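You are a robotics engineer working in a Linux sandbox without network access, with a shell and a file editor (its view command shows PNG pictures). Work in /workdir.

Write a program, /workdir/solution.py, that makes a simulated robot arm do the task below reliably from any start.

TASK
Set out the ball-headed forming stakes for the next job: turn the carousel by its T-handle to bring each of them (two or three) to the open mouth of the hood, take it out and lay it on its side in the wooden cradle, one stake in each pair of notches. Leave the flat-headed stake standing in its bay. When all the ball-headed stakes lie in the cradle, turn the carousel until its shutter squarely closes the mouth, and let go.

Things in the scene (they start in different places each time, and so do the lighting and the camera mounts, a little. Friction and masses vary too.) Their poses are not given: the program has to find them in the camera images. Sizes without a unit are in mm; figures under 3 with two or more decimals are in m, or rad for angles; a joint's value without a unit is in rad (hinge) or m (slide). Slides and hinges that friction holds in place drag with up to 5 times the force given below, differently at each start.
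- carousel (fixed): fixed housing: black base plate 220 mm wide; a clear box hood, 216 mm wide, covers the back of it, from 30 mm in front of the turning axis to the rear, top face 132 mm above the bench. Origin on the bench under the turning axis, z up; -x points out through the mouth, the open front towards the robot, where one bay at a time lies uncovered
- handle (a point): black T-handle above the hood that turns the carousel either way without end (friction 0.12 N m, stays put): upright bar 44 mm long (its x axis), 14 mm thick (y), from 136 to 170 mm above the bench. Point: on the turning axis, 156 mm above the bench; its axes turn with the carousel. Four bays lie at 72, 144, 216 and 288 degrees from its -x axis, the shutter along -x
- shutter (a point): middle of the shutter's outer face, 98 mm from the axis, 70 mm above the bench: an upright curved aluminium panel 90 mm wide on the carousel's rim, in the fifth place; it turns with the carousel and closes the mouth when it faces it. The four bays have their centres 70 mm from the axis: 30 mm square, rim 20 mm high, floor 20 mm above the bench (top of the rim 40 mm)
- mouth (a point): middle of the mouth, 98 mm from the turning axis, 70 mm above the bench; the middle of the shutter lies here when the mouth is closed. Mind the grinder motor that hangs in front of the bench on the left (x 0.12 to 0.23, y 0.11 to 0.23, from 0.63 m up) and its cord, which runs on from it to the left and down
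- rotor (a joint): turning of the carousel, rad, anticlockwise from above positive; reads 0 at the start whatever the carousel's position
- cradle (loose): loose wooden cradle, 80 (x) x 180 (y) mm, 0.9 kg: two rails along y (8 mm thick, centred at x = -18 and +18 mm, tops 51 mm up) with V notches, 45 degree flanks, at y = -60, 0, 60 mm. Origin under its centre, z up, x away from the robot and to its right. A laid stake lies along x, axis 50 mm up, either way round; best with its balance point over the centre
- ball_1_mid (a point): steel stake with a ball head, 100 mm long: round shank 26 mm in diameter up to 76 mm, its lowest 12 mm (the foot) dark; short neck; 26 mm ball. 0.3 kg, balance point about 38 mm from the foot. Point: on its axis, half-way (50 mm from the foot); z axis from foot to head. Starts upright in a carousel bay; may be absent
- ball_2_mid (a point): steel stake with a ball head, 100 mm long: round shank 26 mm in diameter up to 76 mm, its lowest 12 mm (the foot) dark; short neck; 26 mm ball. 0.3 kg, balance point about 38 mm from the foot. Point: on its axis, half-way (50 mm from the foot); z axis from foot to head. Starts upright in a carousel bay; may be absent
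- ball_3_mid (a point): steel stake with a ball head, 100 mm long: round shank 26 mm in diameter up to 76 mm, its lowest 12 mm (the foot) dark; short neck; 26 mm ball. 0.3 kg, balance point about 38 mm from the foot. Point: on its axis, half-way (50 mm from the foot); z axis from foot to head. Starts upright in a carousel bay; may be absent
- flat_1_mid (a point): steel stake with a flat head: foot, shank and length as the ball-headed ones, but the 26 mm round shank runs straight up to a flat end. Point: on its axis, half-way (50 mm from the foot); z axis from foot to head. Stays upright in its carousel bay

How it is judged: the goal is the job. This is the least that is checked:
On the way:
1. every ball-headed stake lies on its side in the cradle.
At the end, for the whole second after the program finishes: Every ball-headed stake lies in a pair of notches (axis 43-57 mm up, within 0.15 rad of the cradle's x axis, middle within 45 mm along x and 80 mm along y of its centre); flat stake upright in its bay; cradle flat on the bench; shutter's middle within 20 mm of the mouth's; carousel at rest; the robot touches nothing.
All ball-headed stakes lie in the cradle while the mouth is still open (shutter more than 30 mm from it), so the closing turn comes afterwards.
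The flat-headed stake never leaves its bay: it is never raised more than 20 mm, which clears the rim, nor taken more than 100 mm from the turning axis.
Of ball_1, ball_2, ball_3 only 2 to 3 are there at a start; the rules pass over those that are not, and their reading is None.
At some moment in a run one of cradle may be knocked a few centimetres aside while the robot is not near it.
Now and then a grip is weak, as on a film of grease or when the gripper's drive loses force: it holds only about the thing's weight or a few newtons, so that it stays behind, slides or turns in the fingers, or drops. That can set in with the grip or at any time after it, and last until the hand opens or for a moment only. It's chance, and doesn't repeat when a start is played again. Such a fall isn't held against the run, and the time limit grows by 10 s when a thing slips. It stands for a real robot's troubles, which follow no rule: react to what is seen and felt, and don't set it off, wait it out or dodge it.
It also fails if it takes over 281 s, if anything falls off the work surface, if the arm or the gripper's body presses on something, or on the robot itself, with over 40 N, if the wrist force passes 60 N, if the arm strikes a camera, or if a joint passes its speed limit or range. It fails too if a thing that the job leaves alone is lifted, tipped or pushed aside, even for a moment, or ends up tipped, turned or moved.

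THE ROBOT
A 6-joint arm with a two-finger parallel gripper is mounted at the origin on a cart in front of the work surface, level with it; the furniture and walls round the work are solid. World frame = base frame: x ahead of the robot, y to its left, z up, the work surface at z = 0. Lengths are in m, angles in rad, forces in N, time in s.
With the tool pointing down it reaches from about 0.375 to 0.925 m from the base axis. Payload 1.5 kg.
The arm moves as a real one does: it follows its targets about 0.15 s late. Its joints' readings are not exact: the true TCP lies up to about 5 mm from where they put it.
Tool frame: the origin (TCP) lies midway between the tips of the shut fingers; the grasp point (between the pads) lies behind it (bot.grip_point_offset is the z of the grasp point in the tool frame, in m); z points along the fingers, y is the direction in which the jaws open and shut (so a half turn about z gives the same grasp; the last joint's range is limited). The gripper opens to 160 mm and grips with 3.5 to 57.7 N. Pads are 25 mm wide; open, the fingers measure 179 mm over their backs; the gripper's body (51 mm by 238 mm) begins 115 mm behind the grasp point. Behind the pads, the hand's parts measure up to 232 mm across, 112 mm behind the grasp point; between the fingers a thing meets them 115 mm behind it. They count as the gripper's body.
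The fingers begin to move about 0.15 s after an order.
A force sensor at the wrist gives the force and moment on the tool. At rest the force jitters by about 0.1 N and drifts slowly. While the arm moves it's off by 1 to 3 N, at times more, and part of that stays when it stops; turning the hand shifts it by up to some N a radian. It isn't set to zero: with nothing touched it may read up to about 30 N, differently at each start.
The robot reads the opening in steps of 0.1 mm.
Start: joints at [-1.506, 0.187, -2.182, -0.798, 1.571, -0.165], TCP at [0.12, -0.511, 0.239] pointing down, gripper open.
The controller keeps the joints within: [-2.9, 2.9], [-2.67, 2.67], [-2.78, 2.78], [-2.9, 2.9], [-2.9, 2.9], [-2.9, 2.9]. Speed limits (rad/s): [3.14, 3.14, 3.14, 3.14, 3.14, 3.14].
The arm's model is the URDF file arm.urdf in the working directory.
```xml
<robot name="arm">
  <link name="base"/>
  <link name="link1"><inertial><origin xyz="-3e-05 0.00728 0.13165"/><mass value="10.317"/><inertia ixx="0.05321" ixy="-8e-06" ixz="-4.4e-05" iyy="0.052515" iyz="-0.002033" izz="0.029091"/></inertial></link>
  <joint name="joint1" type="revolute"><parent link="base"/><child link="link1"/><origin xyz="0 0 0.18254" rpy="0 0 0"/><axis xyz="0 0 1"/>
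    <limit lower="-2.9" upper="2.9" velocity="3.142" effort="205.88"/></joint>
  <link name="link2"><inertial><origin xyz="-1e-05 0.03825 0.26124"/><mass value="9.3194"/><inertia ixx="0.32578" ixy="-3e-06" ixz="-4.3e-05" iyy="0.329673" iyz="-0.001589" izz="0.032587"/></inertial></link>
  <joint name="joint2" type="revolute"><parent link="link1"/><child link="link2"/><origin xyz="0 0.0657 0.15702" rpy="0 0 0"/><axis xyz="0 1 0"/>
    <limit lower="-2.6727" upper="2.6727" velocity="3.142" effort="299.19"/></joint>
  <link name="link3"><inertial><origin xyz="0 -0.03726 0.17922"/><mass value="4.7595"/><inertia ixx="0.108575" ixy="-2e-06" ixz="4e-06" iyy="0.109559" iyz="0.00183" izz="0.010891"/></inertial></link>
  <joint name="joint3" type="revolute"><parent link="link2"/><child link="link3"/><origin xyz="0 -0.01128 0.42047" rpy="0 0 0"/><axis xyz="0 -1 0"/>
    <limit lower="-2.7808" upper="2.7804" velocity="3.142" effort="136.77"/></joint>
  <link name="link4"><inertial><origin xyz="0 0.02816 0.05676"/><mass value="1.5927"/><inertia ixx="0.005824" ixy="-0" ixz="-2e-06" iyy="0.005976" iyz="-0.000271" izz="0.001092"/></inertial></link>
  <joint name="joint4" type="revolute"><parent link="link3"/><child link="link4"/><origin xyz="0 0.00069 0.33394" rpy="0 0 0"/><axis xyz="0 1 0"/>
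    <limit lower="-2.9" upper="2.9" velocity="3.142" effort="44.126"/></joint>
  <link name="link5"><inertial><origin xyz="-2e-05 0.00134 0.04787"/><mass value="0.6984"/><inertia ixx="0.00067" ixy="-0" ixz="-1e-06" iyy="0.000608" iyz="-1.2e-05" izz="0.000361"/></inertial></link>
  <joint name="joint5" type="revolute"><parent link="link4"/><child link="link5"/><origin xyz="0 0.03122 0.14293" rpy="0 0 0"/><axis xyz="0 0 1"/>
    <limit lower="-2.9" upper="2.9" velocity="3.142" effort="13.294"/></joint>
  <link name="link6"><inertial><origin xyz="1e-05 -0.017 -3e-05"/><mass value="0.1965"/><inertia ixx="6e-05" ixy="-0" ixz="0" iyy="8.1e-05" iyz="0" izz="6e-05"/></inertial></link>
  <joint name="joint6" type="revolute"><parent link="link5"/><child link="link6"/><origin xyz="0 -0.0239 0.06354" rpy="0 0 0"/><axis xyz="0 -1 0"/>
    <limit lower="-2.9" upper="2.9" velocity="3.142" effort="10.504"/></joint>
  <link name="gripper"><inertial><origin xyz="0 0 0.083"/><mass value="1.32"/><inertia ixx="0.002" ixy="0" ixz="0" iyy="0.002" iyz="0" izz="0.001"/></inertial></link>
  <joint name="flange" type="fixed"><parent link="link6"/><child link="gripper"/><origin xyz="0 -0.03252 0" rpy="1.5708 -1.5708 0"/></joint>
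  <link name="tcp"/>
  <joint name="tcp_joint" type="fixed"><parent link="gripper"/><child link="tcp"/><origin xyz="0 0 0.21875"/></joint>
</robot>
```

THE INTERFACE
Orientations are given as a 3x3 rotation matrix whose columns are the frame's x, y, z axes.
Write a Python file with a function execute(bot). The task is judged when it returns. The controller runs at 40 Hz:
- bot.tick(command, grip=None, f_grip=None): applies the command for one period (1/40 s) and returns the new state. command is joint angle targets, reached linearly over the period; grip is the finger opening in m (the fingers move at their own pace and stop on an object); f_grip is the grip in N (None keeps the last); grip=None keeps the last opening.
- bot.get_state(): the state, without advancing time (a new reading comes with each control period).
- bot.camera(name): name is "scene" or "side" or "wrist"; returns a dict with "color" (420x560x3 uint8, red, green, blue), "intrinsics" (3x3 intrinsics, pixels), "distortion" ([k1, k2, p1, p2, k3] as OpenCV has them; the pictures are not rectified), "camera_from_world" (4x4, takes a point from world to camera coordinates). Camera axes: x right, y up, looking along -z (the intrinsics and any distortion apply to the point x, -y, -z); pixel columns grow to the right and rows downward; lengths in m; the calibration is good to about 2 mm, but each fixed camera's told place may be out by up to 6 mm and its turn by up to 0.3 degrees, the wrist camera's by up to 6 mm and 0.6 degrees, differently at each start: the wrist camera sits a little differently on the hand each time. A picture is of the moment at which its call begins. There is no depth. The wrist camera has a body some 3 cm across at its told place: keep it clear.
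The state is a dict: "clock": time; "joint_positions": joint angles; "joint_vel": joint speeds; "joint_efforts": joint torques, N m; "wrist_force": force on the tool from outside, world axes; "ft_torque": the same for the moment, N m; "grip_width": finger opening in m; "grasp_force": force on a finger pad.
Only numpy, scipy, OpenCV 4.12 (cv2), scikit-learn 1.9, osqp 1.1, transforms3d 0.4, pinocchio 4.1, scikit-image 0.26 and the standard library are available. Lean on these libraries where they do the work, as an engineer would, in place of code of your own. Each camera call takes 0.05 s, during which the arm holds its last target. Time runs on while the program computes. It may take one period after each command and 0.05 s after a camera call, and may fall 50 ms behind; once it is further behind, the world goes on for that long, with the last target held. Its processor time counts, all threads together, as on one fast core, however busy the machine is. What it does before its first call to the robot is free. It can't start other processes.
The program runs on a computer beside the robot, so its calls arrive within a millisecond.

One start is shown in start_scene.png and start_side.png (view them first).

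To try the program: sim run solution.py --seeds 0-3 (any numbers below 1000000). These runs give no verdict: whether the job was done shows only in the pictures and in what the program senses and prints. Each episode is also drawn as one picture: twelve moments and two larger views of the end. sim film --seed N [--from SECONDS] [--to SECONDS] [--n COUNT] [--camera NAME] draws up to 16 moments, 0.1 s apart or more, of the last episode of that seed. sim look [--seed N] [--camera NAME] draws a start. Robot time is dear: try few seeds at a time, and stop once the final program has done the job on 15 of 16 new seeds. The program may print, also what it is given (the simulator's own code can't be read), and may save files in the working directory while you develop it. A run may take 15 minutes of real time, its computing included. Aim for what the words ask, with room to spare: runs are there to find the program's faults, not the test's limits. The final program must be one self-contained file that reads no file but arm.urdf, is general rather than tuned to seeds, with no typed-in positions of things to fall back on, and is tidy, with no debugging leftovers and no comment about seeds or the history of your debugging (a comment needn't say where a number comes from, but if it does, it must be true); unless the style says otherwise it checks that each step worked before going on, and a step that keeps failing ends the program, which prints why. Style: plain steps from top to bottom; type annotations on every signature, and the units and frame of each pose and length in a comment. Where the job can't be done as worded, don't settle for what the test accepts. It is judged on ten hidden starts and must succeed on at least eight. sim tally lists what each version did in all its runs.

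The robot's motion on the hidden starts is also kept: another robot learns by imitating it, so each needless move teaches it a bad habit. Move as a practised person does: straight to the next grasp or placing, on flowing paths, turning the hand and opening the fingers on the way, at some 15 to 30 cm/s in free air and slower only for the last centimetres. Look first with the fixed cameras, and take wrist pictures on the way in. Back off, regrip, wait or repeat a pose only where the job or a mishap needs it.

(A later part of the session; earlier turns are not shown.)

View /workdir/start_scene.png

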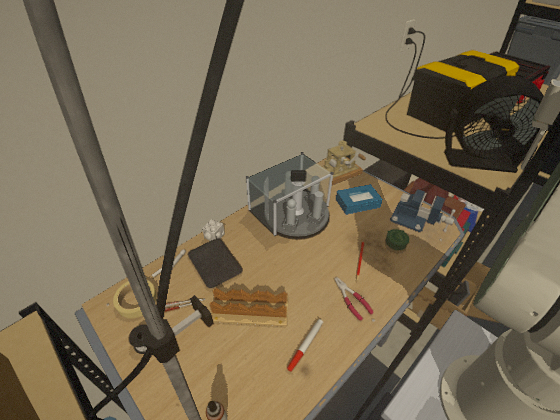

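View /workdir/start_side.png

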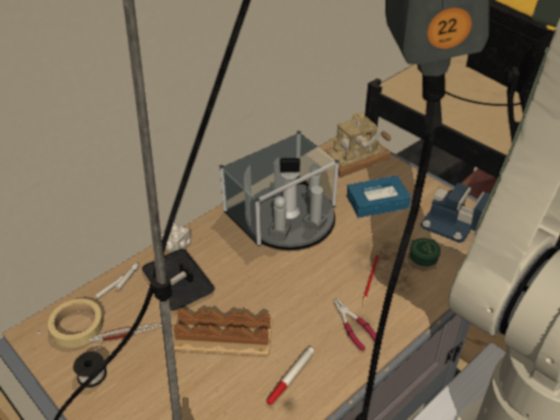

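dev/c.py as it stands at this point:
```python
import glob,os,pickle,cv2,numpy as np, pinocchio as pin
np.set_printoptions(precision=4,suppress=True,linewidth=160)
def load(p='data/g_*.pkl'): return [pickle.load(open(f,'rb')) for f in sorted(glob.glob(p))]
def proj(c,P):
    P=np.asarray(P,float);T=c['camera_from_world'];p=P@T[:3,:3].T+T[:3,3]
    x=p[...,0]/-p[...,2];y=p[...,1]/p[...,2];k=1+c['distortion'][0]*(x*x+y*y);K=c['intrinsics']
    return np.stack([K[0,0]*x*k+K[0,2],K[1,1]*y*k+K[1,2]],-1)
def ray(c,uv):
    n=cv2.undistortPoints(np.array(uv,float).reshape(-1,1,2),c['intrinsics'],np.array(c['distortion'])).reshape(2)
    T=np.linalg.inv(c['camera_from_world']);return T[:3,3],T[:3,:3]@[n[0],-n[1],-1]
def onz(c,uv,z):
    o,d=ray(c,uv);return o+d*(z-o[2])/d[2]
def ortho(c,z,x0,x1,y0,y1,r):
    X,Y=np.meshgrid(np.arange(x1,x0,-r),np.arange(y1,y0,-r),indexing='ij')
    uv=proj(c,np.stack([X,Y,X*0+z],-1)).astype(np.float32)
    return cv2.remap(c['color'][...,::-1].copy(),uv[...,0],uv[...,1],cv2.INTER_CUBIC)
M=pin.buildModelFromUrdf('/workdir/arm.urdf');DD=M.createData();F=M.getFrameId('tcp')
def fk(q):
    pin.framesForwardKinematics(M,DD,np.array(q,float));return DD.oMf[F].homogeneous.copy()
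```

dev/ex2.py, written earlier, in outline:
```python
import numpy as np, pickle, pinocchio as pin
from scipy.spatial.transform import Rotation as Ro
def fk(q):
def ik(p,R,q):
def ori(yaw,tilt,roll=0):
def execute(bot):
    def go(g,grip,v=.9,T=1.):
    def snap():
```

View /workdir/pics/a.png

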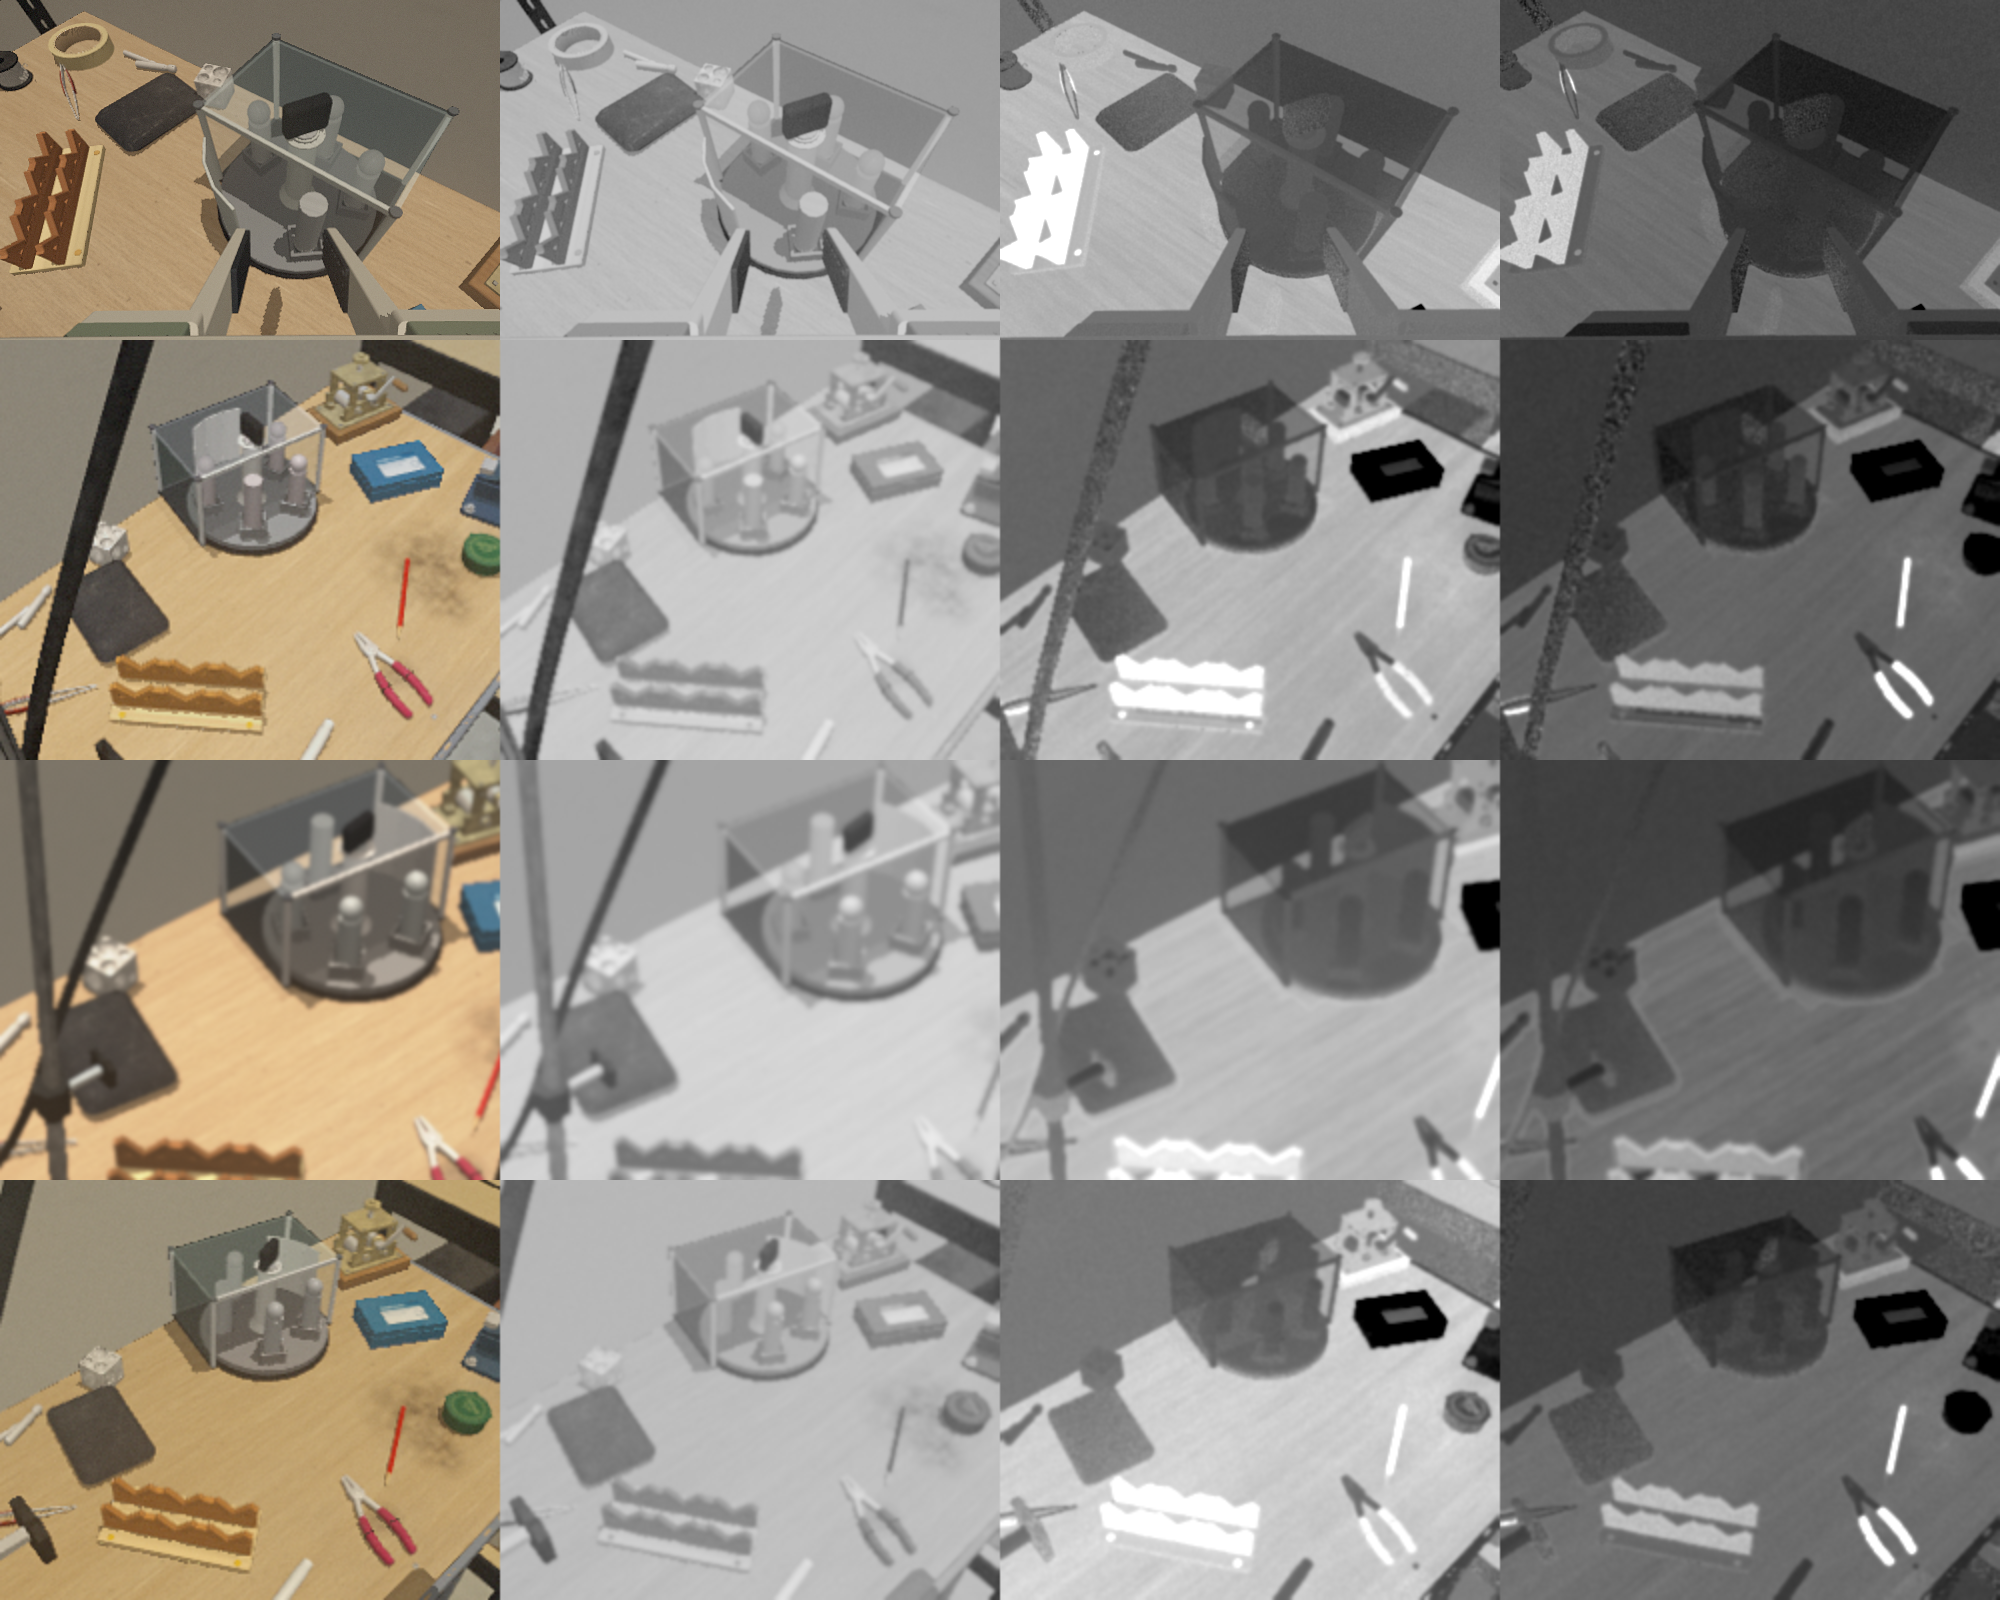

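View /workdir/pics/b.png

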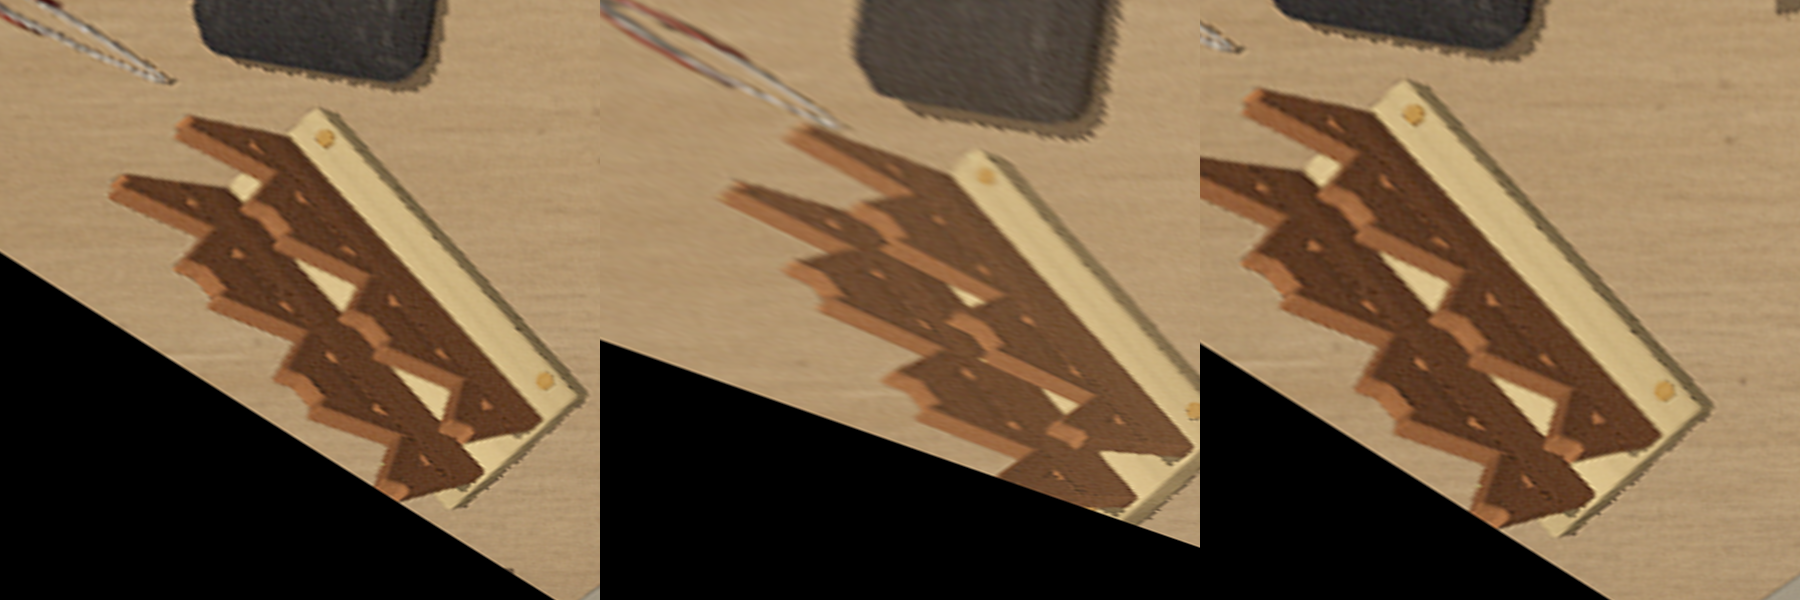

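```bash
cd /workdir; cat > dev/see.py <<'E'
from __future__ import annotations

import itertools
from dataclasses import dataclass
from typing import Any, Callable, Sequence

import cv2
import numpy as np
import pinocchio as pin
from scipy.optimize import least_squares
from scipy.spatial.transform import Rotation

Array = np.ndarray
cv2.setNumThreads(1)

# ---------------------------------------------------------------- geometry

def pose_of(x: float = 0, y: float = 0, z: float = 0, yaw: float = 0, pitch: float = 0) -> Array:
    return np.array([x, y, z, yaw, pitch, 0.0])


def matrix_of(pose: Array) -> Array:
    return pin.SE3(pin.rpy.rpyToMatrix(pose[5], pose[4], pose[3]), pose[:3].copy()).homogeneous


def moved(transform: Array, points: Any) -> Array:
    return np.asarray(points, float) @ transform[:3, :3].T + transform[:3, 3]


def placed(pose: Array, points: Any) -> Array:
    return moved(matrix_of(pose), points)


def wrapped(angle: Any, period: float = 2 * np.pi) -> Any:
    return (angle + period / 2) % period - period / 2


def grid(*axes: Any) -> Array:
    return np.array(list(itertools.product(*axes)), float)


def rings(radius: float, heights: Sequence[float], x: float = 0, y: float = 0, count: int = 24) -> Array:
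    turn = np.linspace(0, 2 * np.pi, count, endpoint=False)
    return np.vstack([np.c_[x + radius * np.cos(turn), y + radius * np.sin(turn), np.full(count, z)] for z in heights])


def ball(radius: float, z: float) -> Array:
    return np.vstack([rings(radius * np.cos(a), [z + radius * np.sin(a)]) for a in np.linspace(-1.4, 1.4, 13)])


BAY_RADIUS = 0.070
BAY_ANGLES = np.radians([72, 144, 216, 288])
HOUSING = [grid((-0.033, 0.108), (-0.108, 0.108), (0.008, 0.132)), rings(0.110, (0, 0.008), count=48),
           grid((-0.030, 0.110), (-0.110, 0.110), (0, 0.008))]
FRONT_BAR = grid((-0.033, -0.028), (-0.100, 0.100), (0.1325,))
HANDLE = np.vstack([ball(0.004, 0)[::5] + c for c in grid((-0.018, 0.018), (-0.003, 0.003), (0.146, 0.166))])
SHUTTER_EDGE = [np.array([(-r * np.cos(a), r * np.sin(a), 0.122) for r in (0.096, 0.099) for a in pair])
                for pair in itertools.pairwise(np.linspace(-0.455, 0.455, 4))]
SHUTTER = [np.vstack([edge, edge - (0, 0, 0.1)]) for edge in SHUTTER_EDGE]
SHANK = rings(0.013, (0, 0.076))
BALL_HEAD = ball(0.013, 0.087)
FLAT_HEAD = rings(0.013, (0.100,))


def rail_solids(end: float = 0.084, foot: float = 0.010, top: float = 0.051, dip: float = 0.047, half: float = .004) -> list[Array]:
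    crest = [(-end, top - .003)]
    for y in (-0.06, 0, 0.06):
        crest += [(y - top + .0316, top), (y, 0.0316), (y + top - .0316, top), (y + 0.03, dip)]
    crest[-1] = (end, top - .003)
    return [np.array([(x + side, y, z) for side in (-half, half) for y, height in pair for z in (foot, height)])
            for x in (-0.018, 0.018) for pair in itertools.pairwise(crest)]

RAILS = rail_solids()


def pad_solids(opening: float, tip: float = 0, gap: float = 0) -> list[Array]:
    return [grid((-0.0108, 0.0108), (side * (opening / 2 + gap), side * (opening / 2 + 0.0037 + gap)), (tip, -0.064)) for side in (-1, 1)]

BODY = grid((-0.0255, 0.0255), (-0.119, 0.119), (-0.1351, -0.16))


def hand_solids(opening: float) -> list[Array]:
    half = opening / 2
    fingers = [np.vstack([grid((-0.013, 0.013), (side * (half - 0.001), side * (half + 0.012)), (0.002,)),
                          grid((-0.016, 0.016), (side * (half - 0.001), side * (half + 0.024)), (-0.12,))]) for side in (-1, 1)]
    return fingers + [grid((-0.023, 0.023), (-0.119, 0.119), (-0.118, -0.16))]

# ---------------------------------------------------------------- pictures
BRIGHTNESS, REDNESS = 0, 1


class View:
    def __init__(self, picture: dict[str, Any], camera_from_world: Array, blockers: Sequence[Array] = ()) -> None:
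        self.color = picture["color"]
        self.intrinsics = np.asarray(picture["intrinsics"], float)
        self.distortion = np.asarray(picture["distortion"], float)
        self.camera_from_world = camera_from_world
        self.eye = np.linalg.inv(camera_from_world)[:3, 3]
        self.blockers = list(blockers)
        red, green, blue = cv2.split(cv2.log(cv2.GaussianBlur(self.color.astype(np.float32), (5, 5), 0.8) + 20))
        self.channels = cv2.merge([(red + green + blue) / 3, 1.5 * (red - green)])

    def project(self, points: Array) -> Array:
        local = moved(self.camera_from_world, points)
        flat = local[..., :2] * (1, -1) / np.maximum(-local[..., 2:], 0.02)
        squared = np.minimum((flat * flat).sum(-1, keepdims=True), 2.0)
        return flat * (1 + self.distortion[0] * squared) * np.diag(self.intrinsics)[:2] + self.intrinsics[:2, 2]

    def on_level(self, pixels: Array, z: float) -> Array:
        flat = cv2.undistortPoints(np.asarray(pixels, float).reshape(-1, 1, 2), self.intrinsics, self.distortion)[:, 0]
        rays = np.c_[flat * (1, -1), -np.ones(len(flat))] @ self.camera_from_world[:3, :3]
        return self.eye + rays * (z - self.eye[2]) / rays[:, 2:]

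    def sample(self, pixels: Array) -> Array:
        return cv2.remap(self.channels, pixels.astype(np.float32), None, cv2.INTER_LINEAR, borderMode=cv2.BORDER_REPLICATE)

    def cover(self, solids: Sequence[Array]) -> Array:
        mask = np.zeros(self.color.shape[:2], np.uint8)
        for solid in solids:
            hull = cv2.convexHull(np.round(self.project(solid) * 16).astype(np.int32))
            cv2.fillConvexPoly(mask, hull, 1, shift=4)
        return mask


def covered(mask: Array, pixels: Array, outside: int = 1) -> Array:
    return cv2.remap(mask, pixels[None].astype(np.float32), None, cv2.INTER_NEAREST, borderValue=outside)[0] > 0


@dataclass
class Outline:
    points: Array
    normals: Array
    channel: Array

    def __add__(self, other: Outline) -> Outline:
        return Outline(*(np.concatenate(pair) for pair in zip(vars(self).values(), vars(other).values())))


def outline(view: View, pose: Array, solids: Sequence[Array], channel: int, sign: int,
            hidden: Array | None = None, spacing: float = 5.0) -> Outline:
    transform = matrix_of(pose)
    world = [moved(transform, solid) for solid in solids]
    points, pixels, normals = [], [], []
    for solid, there in zip(solids, world):
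        image = view.project(there)
        hull = cv2.convexHull(image.astype(np.float32), returnPoints=False)[:, 0]
        after = np.roll(hull, -1)
        sides = image[after] - image[hull]
        lengths = np.hypot(*sides.T) + 1e-9
        ends = np.cumsum(lengths)
        along = np.arange(spacing / 2, min(ends[-1], 3000), spacing)
        k = np.searchsorted(ends, along)
        share = (1 - (ends[k] - along) / lengths[k])[:, None]
        points.append(solid[hull[k]] * (1 - share) + solid[after[k]] * share)
        normals.append(sides[k, ::-1] * (1, -1) / lengths[k, None])
    points, normals = np.vstack(points), np.vstack(normals)
    pixels = view.project(moved(transform, points))
    hidden = view.cover(view.blockers) if hidden is None else hidden
    keep = ~covered(hidden, pixels + 3 * normals) & ~covered(hidden, pixels - 3 * normals)
    if len(solids) > 1:
        keep &= ~covered(view.cover(world), pixels + 2 * normals)
    return Outline(points[keep], -sign * normals[keep], np.full(keep.sum(), channel))


def contrast(view: View, edges: Outline, pixels: Array) -> Array:
    """pixels: (k, n, 2)"""
    step = view.sample(pixels + edges.normals) - view.sample(pixels - edges.normals)
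    return np.where(edges.channel == BRIGHTNESS, step[..., 0], step[..., 1])


def scores(view: View, edges: Outline, poses: Array, full: float = 0.08, signed: bool = True) -> Array:
    if len(edges.points) < 5:
        return np.zeros(len(poses))
    turns = Rotation.from_euler("ZYX", poses[:, 3:]).as_matrix()
    step = contrast(view, edges, view.project(edges.points @ turns.transpose(0, 2, 1) + poses[:, None, :3]))
    return np.clip((step if signed else np.abs(step)) / full, -0.3, 1).mean(1)


def search(view: View, edges: Outline, pose: Array, shift: float, step: float, turns: Sequence[float] = (0,)) -> Array:
    shifts = np.arange(-shift, shift + 1e-9, step)
    poses = pose + grid(shifts, shifts, [0], turns, [0], [0])
    return poses[np.argmax(scores(view, edges, poses))]


def refine(view: View, edges: Outline, pose: Array, spread: Sequence[float], reaches: Sequence[float] = (4, 2),
           signed: bool = True) -> Array:
    if len(edges.points) < 5:
        return pose
    axes = np.diag(spread)[np.asarray(spread) > 0]
    change = np.zeros(len(axes))
    for reach in reaches:
        pixels = view.project(placed(pose + change @ axes, edges.points))
        offsets = np.arange(-reach, reach + 0.01, 0.25)
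        step = contrast(view, edges, pixels + offsets[:, None, None] * edges.normals)
        step = cv2.GaussianBlur(step if signed else np.abs(step), (1, 5), 0)
        weight = np.clip(step.max(0) / 0.08, 0, 1)
        found = pixels + offsets[step.argmax(0), None] * edges.normals

        def misfit(trial: Array) -> Array:
            miss = view.project(placed(pose + trial @ axes, edges.points)) - found
            return np.r_[weight * (miss * edges.normals).sum(1), 0.7 * trial]

        change = least_squares(misfit, change, loss="soft_l1", f_scale=0.5, max_nfev=6).x
    return pose + change @ axes


def housing_outline(view: View, pose: Array, spacing: float = 6.0) -> Outline:
    return (outline(view, pose, HOUSING, REDNESS, -1, spacing=spacing)
            + outline(view, pose, [FRONT_BAR], BRIGHTNESS, 1, spacing=1.5 * spacing))


def blobs(mask: Array, least: int, most: int) -> list[Array]:
    count, labels, stats, _ = cv2.connectedComponentsWithStats(mask.astype(np.uint8))
    return [np.argwhere(labels == k)[:, ::-1] for k in range(1, count) if least <= stats[k, cv2.CC_STAT_AREA] <= most]


def in_reach(point: Array) -> bool:
    return bool(point[0] > 0.25 and 0.3 < np.hypot(point[0], point[1]) < 0.9)


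def find_carousel(view: View) -> tuple[float, Array]:
    dark = cv2.morphologyEx(view.channels[..., BRIGHTNESS].copy(), cv2.MORPH_BLACKHAT, np.ones((21, 21), np.uint8))
    best = (0.0, pose_of())
    for pixels in blobs(dark > 0.55, 40, 500):
        x, y, _ = view.on_level(pixels.mean(0), 0.156)[0]
        if in_reach(np.array([x, y])):
            pose = pose_of(x, y, 0, np.arctan2(y, x))
            edges = housing_outline(view, pose)
            pose = search(view, edges, pose, 0.008, 0.004, np.arange(-0.5, 0.51, 0.05))
            best = max(best, (scores(view, edges, pose[None])[0], pose), key=lambda pair: pair[0])
    edges = housing_outline(view, best[1], 3)
    pose = refine(view, edges, best[1], (0.01, 0.01, 0, 0.1, 0, 0))
    return scores(view, edges, pose[None])[0], pose


def find_cradle(view: View) -> tuple[float, Array]:
    red = cv2.morphologyEx(view.channels[..., REDNESS].copy(), cv2.MORPH_TOPHAT, np.ones((51, 51), np.uint8))
    mask = cv2.morphologyEx((red > 0.2).astype(np.uint8), cv2.MORPH_CLOSE, np.ones((9, 9), np.uint8))
    best = (0.0, pose_of())
    for pixels in blobs(mask, 500, 6000):
        (x, y), size, angle = cv2.minAreaRect(view.on_level(pixels, 0.028)[:, :2].astype(np.float32))
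        if in_reach(np.array([x, y])) and 0.1 < max(size) < 0.25:
            pose = pose_of(x, y, 0, wrapped(np.radians(angle + 90 * (size[0] > size[1])), np.pi))
            edges = outline(view, pose, RAILS, REDNESS, 1, spacing=4)
            pose = search(view, edges, pose, 0.02, 0.004, np.arange(-0.2, 0.21, 0.05))
            edges = outline(view, pose, RAILS, REDNESS, 1, spacing=3)
            pose = refine(view, edges, pose, (0.01, 0.01, 0, 0.1, 0, 0))
            best = max(best, (scores(view, edges, pose[None], 0.15)[0], pose), key=lambda pair: pair[0])
    return best
E
cat > dev/t3.py <<'E'
from c import *
from see import *
import time
def draw(im,v,e,pose,s,col=(0,255,0)):
    for p in v.project(placed(pose,e.points))*s+(s-1)/2: cv2.circle(im,tuple(np.round(p).astype(int).tolist()),1,col,-1)
if __name__=='__main__':
  D=load();T=[]
  for d in D:
    o=[]
    for n in('scene','side'):
        v=View(d[n],d[n]['camera_from_world']);t=time.process_time();s,p=find_carousel(v);t1=time.process_time();s2,p2=find_cradle(v);t2=time.process_time()
        o.append(f'{s:.2f} {p[[0,1,3]]} {s2:.2f} {p2[[0,1,3]]} {t1-t:.2f} {t2-t1:.2f}')
        if n=='side':
            im=cv2.resize(v.color[...,::-1],None,fx=3,fy=3,interpolation=cv2.INTER_CUBIC);draw(im,v,housing_outline(v,p,3),p,3);draw(im,v,outline(v,p2,RAILS,1,1,spacing=3),p2,3);T.append(im[350:1150,480:1100])
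    print(*o)
  cv2.imwrite('pics/a.png',np.vstack([np.hstack(T[i:i+3]) for i in (0,3)]))
E
python dev/t3.py
```

View /workdir/pics/a.png

```text
0.71 [ 0.6631 -0.0913 -0.0143] 0.96 [ 0.488   0.1601 -0.8491] 0.18 0.05 0.66 [ 0.6601 -0.0981 -0.0001] 0.95 [ 0.4849  0.1552 -0.8412] 0.14 0.10
0.63 [ 0.6444 -0.1269 -0.1153] 0.88 [ 0.4901  0.1525 -0.8752] 0.12 0.02 0.50 [ 0.639  -0.1166 -0.0769] 0.75 [ 0.4861  0.1604 -0.8692] 0.16 0.11
0.67 [ 0.6652 -0.107  -0.087 ] 0.93 [ 0.4765  0.1783 -0.8337] 0.15 0.02 0.67 [ 0.6678 -0.1141 -0.0633] 0.53 [ 0.4786  0.1732 -0.8175] 0.11 0.14
0.61 [ 0.6738 -0.1263 -0.0774] 0.90 [ 0.4809  0.1805 -0.944 ] 0.14 0.02 0.60 [ 0.6841 -0.1274 -0.0632] 0.84 [ 0.4896  0.1814 -0.9337] 0.13 0.11
0.69 [ 0.6536 -0.1328 -0.2277] 0.18 [0.5968 0.5447 1.5398] 0.16 0.05 0.61 [ 0.6473 -0.1321 -0.2094] 0.18 [0.3391 0.1967 0.0785] 0.15 0.03
0.55 [ 0.6782 -0.1173 -0.2239] 0.92 [ 0.4893  0.1612 -0.8068] 0.12 0.10 0.51 [ 0.6733 -0.1132 -0.2371] 0.79 [ 0.4878  0.163  -0.8007] 0.14 0.06
0.57 [ 0.6828 -0.1015 -0.2389] 0.90 [ 0.5065  0.1953 -0.8812] 0.12 0.10 0.58 [ 0.6809 -0.1024 -0.2396] 0.78 [ 0.5055  0.1953 -0.8818] 0.14 0.12
0.57 [ 0.6687 -0.1062 -0.2194] 0.94 [ 0.483   0.1959 -0.9613] 0.13 0.05 0.54 [ 0.6777 -0.1079 -0.2146] 0.88 [ 0.4887  0.1975 -0.9637] 0.11 0.08
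0.70 [ 0.6789 -0.1248 -0.0514] 0.87 [ 0.4952  0.1751 -0.9557] 0.11 0.05 0.65 [ 0.6716 -0.1325 -0.0543] 0.72 [ 0.489   0.1672 -0.9568] 0.11 0.05
0.61 [ 0.6504 -0.1384 -0.1167] 0.20 [0.567  0.4783 1.5631] 0.12 0.09 0.43 [ 0.6469 -0.1267 -0.0936] 0.78 [ 0.4655  0.2083 -0.7314] 0.12 0.08
0.64 [ 0.6794 -0.13   -0.214 ] 0.89 [ 0.4908  0.187  -0.9275] 0.10 0.02 0.51 [ 0.6753 -0.1203 -0.2003] 0.14 [ 0.4007 -0.4236  0.1629] 0.08 0.03
0.70 [ 0.6559 -0.0982 -0.1621] 0.87 [ 0.4771  0.1543 -0.9071] 0.12 0.06 0.55 [ 0.6686 -0.0961 -0.1463] 0.23 [0.6128 0.4853 1.5767] 0.06 0.07
```

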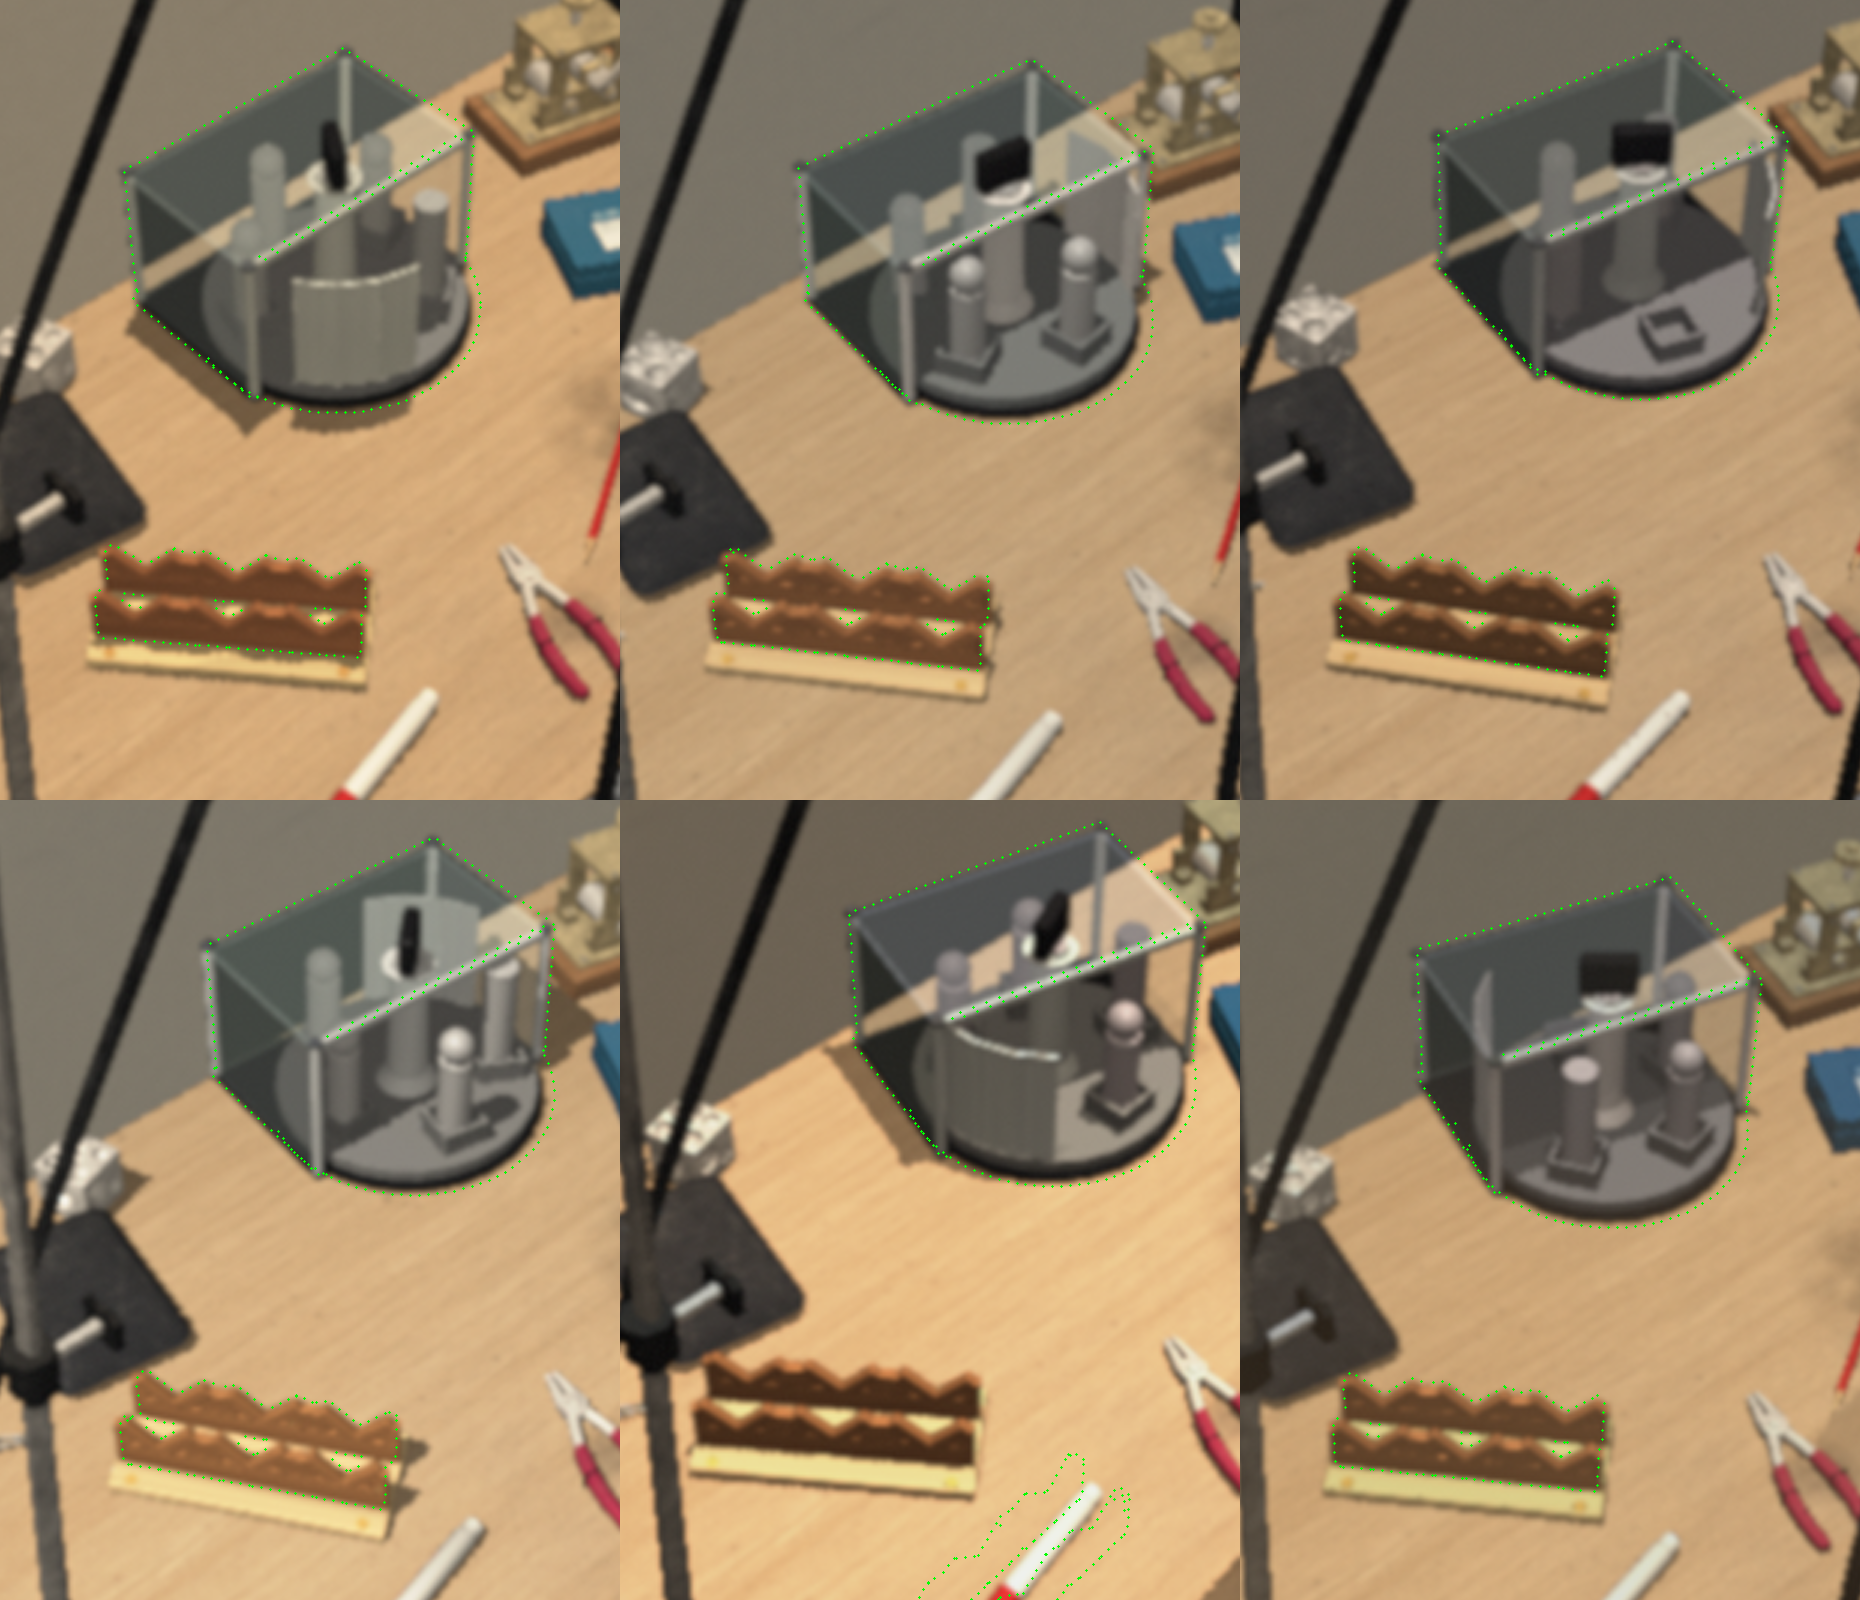

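```bash
cd /workdir; cat > dev/mc.py <<'E'
from c import *
from ex2 import ik,ori
from scipy.spatial.transform import Rotation as Ro
import itertools
rng=np.random.default_rng(0)
def lim(q1): return np.interp(q1,[-.55,-.45,-.27,-.12,.3],[0,.4,.54,.62,.8])
G=lambda *a:np.array(list(itertools.product(*a)))
body=G([-.0255,.0255],np.linspace(-.119,.119,25),[-.1235,-.15,-.19])
def hooddist(P,car):
    c,s=np.cos(car[2]),np.sin(car[2]);p=P-[car[0],car[1],0];p=np.c_[p[:,0]*c+p[:,1]*s,-p[:,0]*s+p[:,1]*c,p[:,2]]
    d1=np.linalg.norm(np.maximum(0,np.maximum([-.035,-.11,0]-p,p-[.11,.11,.135])),axis=1)
    r=np.hypot(p[:,0],p[:,1])
    d2=np.hypot(np.maximum(0,r-.1),np.maximum(0,p[:,2]-.122));d3=np.hypot(np.maximum(0,r-.023),np.maximum(0,p[:,2]-.17))
    return np.minimum(d1,np.minimum(d2,d3))
def ev(p,R,car,q0):
    q=ik(p,R,q0);fk(q)
    W=np.array([p+R@[0,0,-.23],p+R@[0,0,-.28],DD.oMi[5].translation,DD.oMi[4].translation])
    return np.r_[q,q[1]-lim(q[0]),hooddist(body@R.T+p,car).min(),hooddist((p+R@[.0656,-.008,-.199])[None],car)[0]-.018,hooddist(W,car).min()-.042]
S=[]
for i in range(300):
    car=rng.uniform([.64,-.135,-.25],[.685,-.088,0]);cr=rng.uniform([.465,.15,-.97],[.505,.21,-.73])
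    if i%2:a=rng.uniform(0,6.28);cr+=[.035*np.cos(a),.035*np.sin(a),rng.uniform(-.15,.15)]
    S.append((car,cr))
if __name__=='__main__':
  print('q1..q6, elbow margin, body, camera, wrist')
  for b,phi,cam in itertools.product((40,45,50),(0,12,20),(0,)):
    O=[]
    for car,cr in S:
      for n in(-.06,.06,0):
        Rc=Ro.from_euler('z',cr[2]).as_matrix();R=Rc@Ro.from_euler('x',np.radians(phi)).as_matrix()@ori(np.pi,np.radians(b),np.pi+cam)
        O.append(ev(np.r_[cr[:2],.05]+Rc@[0,n,0],R,car,np.array([-.1,.8,-2.2,-1,2.2,.6])))
    O=np.array(O);print(b,phi,'\n',np.percentile(O,[0,3,50,100],axis=0))
  for a,psi in itertools.product((40,45,50),(-.8,-.5,0,.5)):
    O=[]
    for car,cr in S[:100]:
        O.append(ev(np.r_[car[:2]-.07*np.array([np.cos(car[2]),np.sin(car[2])]),.06],ori(car[2]+psi,np.radians(a)),car,np.array([-.3,1.2,-2.3,-2.3,1.5,0])))
    print('pick',a,psi,'\n',np.percentile(O,[0,100],axis=0))
E
python dev/mc.py
```

```text
q1..q6, elbow margin, body, camera, wrist
40 0 
 [[-0.2683  0.5698 -2.3603 -0.9895  1.8516  0.3508 -0.0346  0.0398  0.0073  0.0508]
 [-0.2045  0.6002 -2.2332 -0.775   1.9398  0.4789 -0.01    0.058   0.0173  0.0608]
 [-0.0674  0.6933 -1.974  -0.5628  2.0429  0.6541  0.0531  0.1038  0.06    0.0943]
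 [ 0.1415  0.8566 -1.5399 -0.2318  2.1795  0.9802  0.1708  0.1807  0.1665  0.1711]]
40 12 
 [[-0.332   0.5815 -2.5048 -1.3233  1.9653  0.1712  0.0011  0.037   0.0065  0.0469]
 [-0.271   0.61   -2.3631 -1.0308  2.0517  0.3121  0.0281  0.0536  0.015   0.0591]
 [-0.1209  0.6952 -2.1074 -0.774   2.1503  0.5145  0.0816  0.1037  0.0556  0.0908]
 [ 0.0945  0.84   -1.6929 -0.3931  2.2636  0.9009  0.1876  0.1836  0.1466  0.1578]]
40 20 
 [[-0.3774  0.5956 -2.5857 -1.5644  2.044   0.0444  0.0419  0.0251  0.0034  0.0404]
 [-0.318   0.6262 -2.4396 -1.2104  2.1313  0.1935  0.0647  0.0509  0.0139  0.0536]
 [-0.1593  0.7198 -2.1828 -0.9041  2.2289  0.4148  0.1243  0.1027  0.0537  0.0877]
 [ 0.0619  0.8841 -1.7708 -0.4811  2.3273  0.8497  0.2415  0.1842  0.1338  0.1627]]
45 0 
 [[-0.2901  0.589  -2.312  -0.8601  1.8721  0.316  -0.0008  0.0294 -0.0087  0.0358]
 [-0.2246  0.6247 -2.1666 -0.6446  1.9681  0.433   0.0252  0.0414  0.002   0.0427]
 [-0.0876  0.7206 -1.9025 -0.4309  2.0827  0.5966  0.0898  0.0889  0.0479  0.0751]
 [ 0.1252  0.8951 -1.4527 -0.0915  2.24    0.9125  0.2183  0.1674  0.1609  0.1577]]
45 12 
 [[-0.3484  0.5984 -2.4478 -1.14    1.9749  0.1299  0.03    0.0204 -0.0091  0.0322]
 [-0.286   0.6243 -2.2906 -0.8607  2.0701  0.2576  0.0524  0.0387 -0.0013  0.0408]
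 [-0.1383  0.7121 -2.0286 -0.6097  2.1825  0.4445  0.107   0.0885  0.0435  0.0714]
 [ 0.0821  0.8611 -1.5968 -0.2307  2.3231  0.8195  0.206   0.1698  0.1434  0.1351]]
45 20 
 [[-0.3895  0.6095 -2.525  -1.333   2.0453 -0.001   0.06    0.0104 -0.0116  0.0259]
 [-0.3274  0.6385 -2.3604 -1.0139  2.142   0.1329  0.0846  0.035  -0.0005  0.0369]
 [-0.1727  0.7233 -2.1015 -0.7152  2.2553  0.3365  0.1353  0.0885  0.0411  0.0687]
 [ 0.0524  0.8785 -1.6652 -0.3024  2.3858  0.7573  0.2458  0.1704  0.132   0.1398]]
50 0 
 [[-0.3093  0.6168 -2.2573 -0.724   1.8901  0.2811  0.0375  0.0176 -0.018   0.0202]
 [-0.2426  0.6555 -2.0992 -0.5124  1.9932  0.3867  0.0642  0.0249 -0.0123  0.0246]
 [-0.1073  0.7537 -1.8271 -0.2979  2.1182  0.5368  0.1329  0.0757  0.0395  0.0563]
 [ 0.1107  0.9407 -1.357   0.052   2.2961  0.8389  0.2722  0.1559  0.1575  0.144 ]]
50 12 
 [[-0.3618  0.6178 -2.3818 -0.9523  1.9816  0.0892  0.0645  0.0038 -0.018   0.0176]
 [-0.2976  0.6499 -2.2114 -0.693   2.0846  0.2032  0.085   0.0242 -0.0124  0.0225]
 [-0.1519  0.7387 -1.9452 -0.4459  2.2093  0.373   0.1412  0.0749  0.0352  0.0525]
 [ 0.0718  0.9029 -1.4873 -0.0666  2.3765  0.7305  0.2551  0.1575  0.1427  0.1134]]
50 20 
 [[-0.3983  0.6316 -2.4529 -1.101   2.0439 -0.0451  0.0899  0.     -0.018   0.0104]
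 [-0.3356  0.6557 -2.2756 -0.8137  2.1486  0.0734  0.1087  0.0201 -0.0143  0.0185]
 [-0.1831  0.7414 -2.0121 -0.5275  2.2753  0.2564  0.1604  0.0757  0.034   0.0496]
 [ 0.0452  0.8904 -1.55   -0.1237  2.4367  0.656   0.2561  0.1582  0.1332  0.1158]]
pick 40 -0.8 
 [[-0.1762  1.1261 -2.2838 -2.5637  0.985   0.5102  0.4593  0.0365  0.1187  0.1117]
 [-0.0108  1.2715 -2.1397 -2.1104  1.1819  0.912   0.6754  0.0365  0.1187  0.1117]]
pick 40 -0.5 
 [[-0.2818  1.234  -2.3054 -2.7649  1.1624  0.1738  0.597   0.0524  0.1209  0.1179]
 [-0.0803  1.3498 -2.1696 -2.4287  1.4267  0.5418  0.8097  0.0524  0.1209  0.1179]]
pick 40 0 
 [[-0.4932  1.294  -2.351  -2.8234  1.581  -0.3754  0.7717  0.0574  0.123   0.1221]
 [-0.2622  1.374  -2.2141 -2.6122  1.8692 -0.0121  1.1166  0.0574  0.123   0.1221]]
pick 40 0.5 
 [[-0.6358  1.1263 -2.3881 -2.6196  1.9985 -1.0047  0.8552  0.0524  0.1221  0.1179]
 [-0.4478  1.2901 -2.2488 -2.1975  2.187  -0.5744  1.2722  0.0524  0.1221  0.1179]]
pick 45 -0.8 
 [[-0.1534  1.1967 -2.2391 -2.6748  0.9039  0.4964  0.5173  0.0339  0.1164  0.1125]
 [ 0.0187  1.3547 -2.1077 -2.1998  1.1263  0.9063  0.7455  0.0339  0.1164  0.1125]]
pick 45 -0.5 
 [[-0.2724  1.3149 -2.2564 -2.8877  1.1042  0.1674  0.6679  0.0532  0.1198  0.1197]
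 [-0.0568  1.4362 -2.1279 -2.5428  1.4057  0.5278  0.8881  0.0532  0.1198  0.1197]]
pick 45 0 
 [[-0.5141  1.3819 -2.3073 -2.9527  1.5825 -0.3654  0.8583  0.0585  0.1228  0.1245]
 [-0.2628  1.4642 -2.1729 -2.7441  1.914  -0.0117  1.2918  0.0585  0.1228  0.1245]]
pick 45 0.5 
 [[-0.6716  1.2027 -2.3727 -2.7451  2.0605 -1.0107  1.0413  0.0532  0.1213  0.1197]
 [-0.474   1.3818 -2.221  -2.2977  2.2737 -0.5621  1.3639  0.0532  0.1213  0.1197]]
pick 50 -0.8 
 [[-0.1313  1.2699 -2.1815 -2.7703  0.8228  0.4758  0.5786  0.0338  0.1149  0.1142]
 [ 0.0464  1.4337 -2.0616 -2.2828  1.0711  0.8923  0.8118  0.0338  0.1149  0.1142]]
pick 50 -0.5 
 [[-0.2632  1.3938 -2.1949 -2.9908  1.0465  0.1586  0.737   0.0542  0.1195  0.1222]
 [-0.0342  1.5151 -2.0717 -2.643   1.3848  0.5066  0.9616  0.0542  0.1195  0.1222]]
pick 50 0 
 [[-0.5349  1.4648 -2.2498 -3.0609  1.584  -0.3502  0.9389  0.0607  0.1233  0.1275]
 [-0.2635  1.5457 -2.1185 -2.8579  1.9589 -0.0111  1.4588  0.0607  0.1233  0.1275]]
pick 50 0.5 
 [[-0.7055  1.281  -2.3448 -2.8527  2.1224 -1.0104  1.2286  0.0542  0.1212  0.1222]
 [-0.4997  1.468  -2.1776 -2.3893  2.3609 -0.5425  1.4508  0.0542  0.1212  0.1222]]
```

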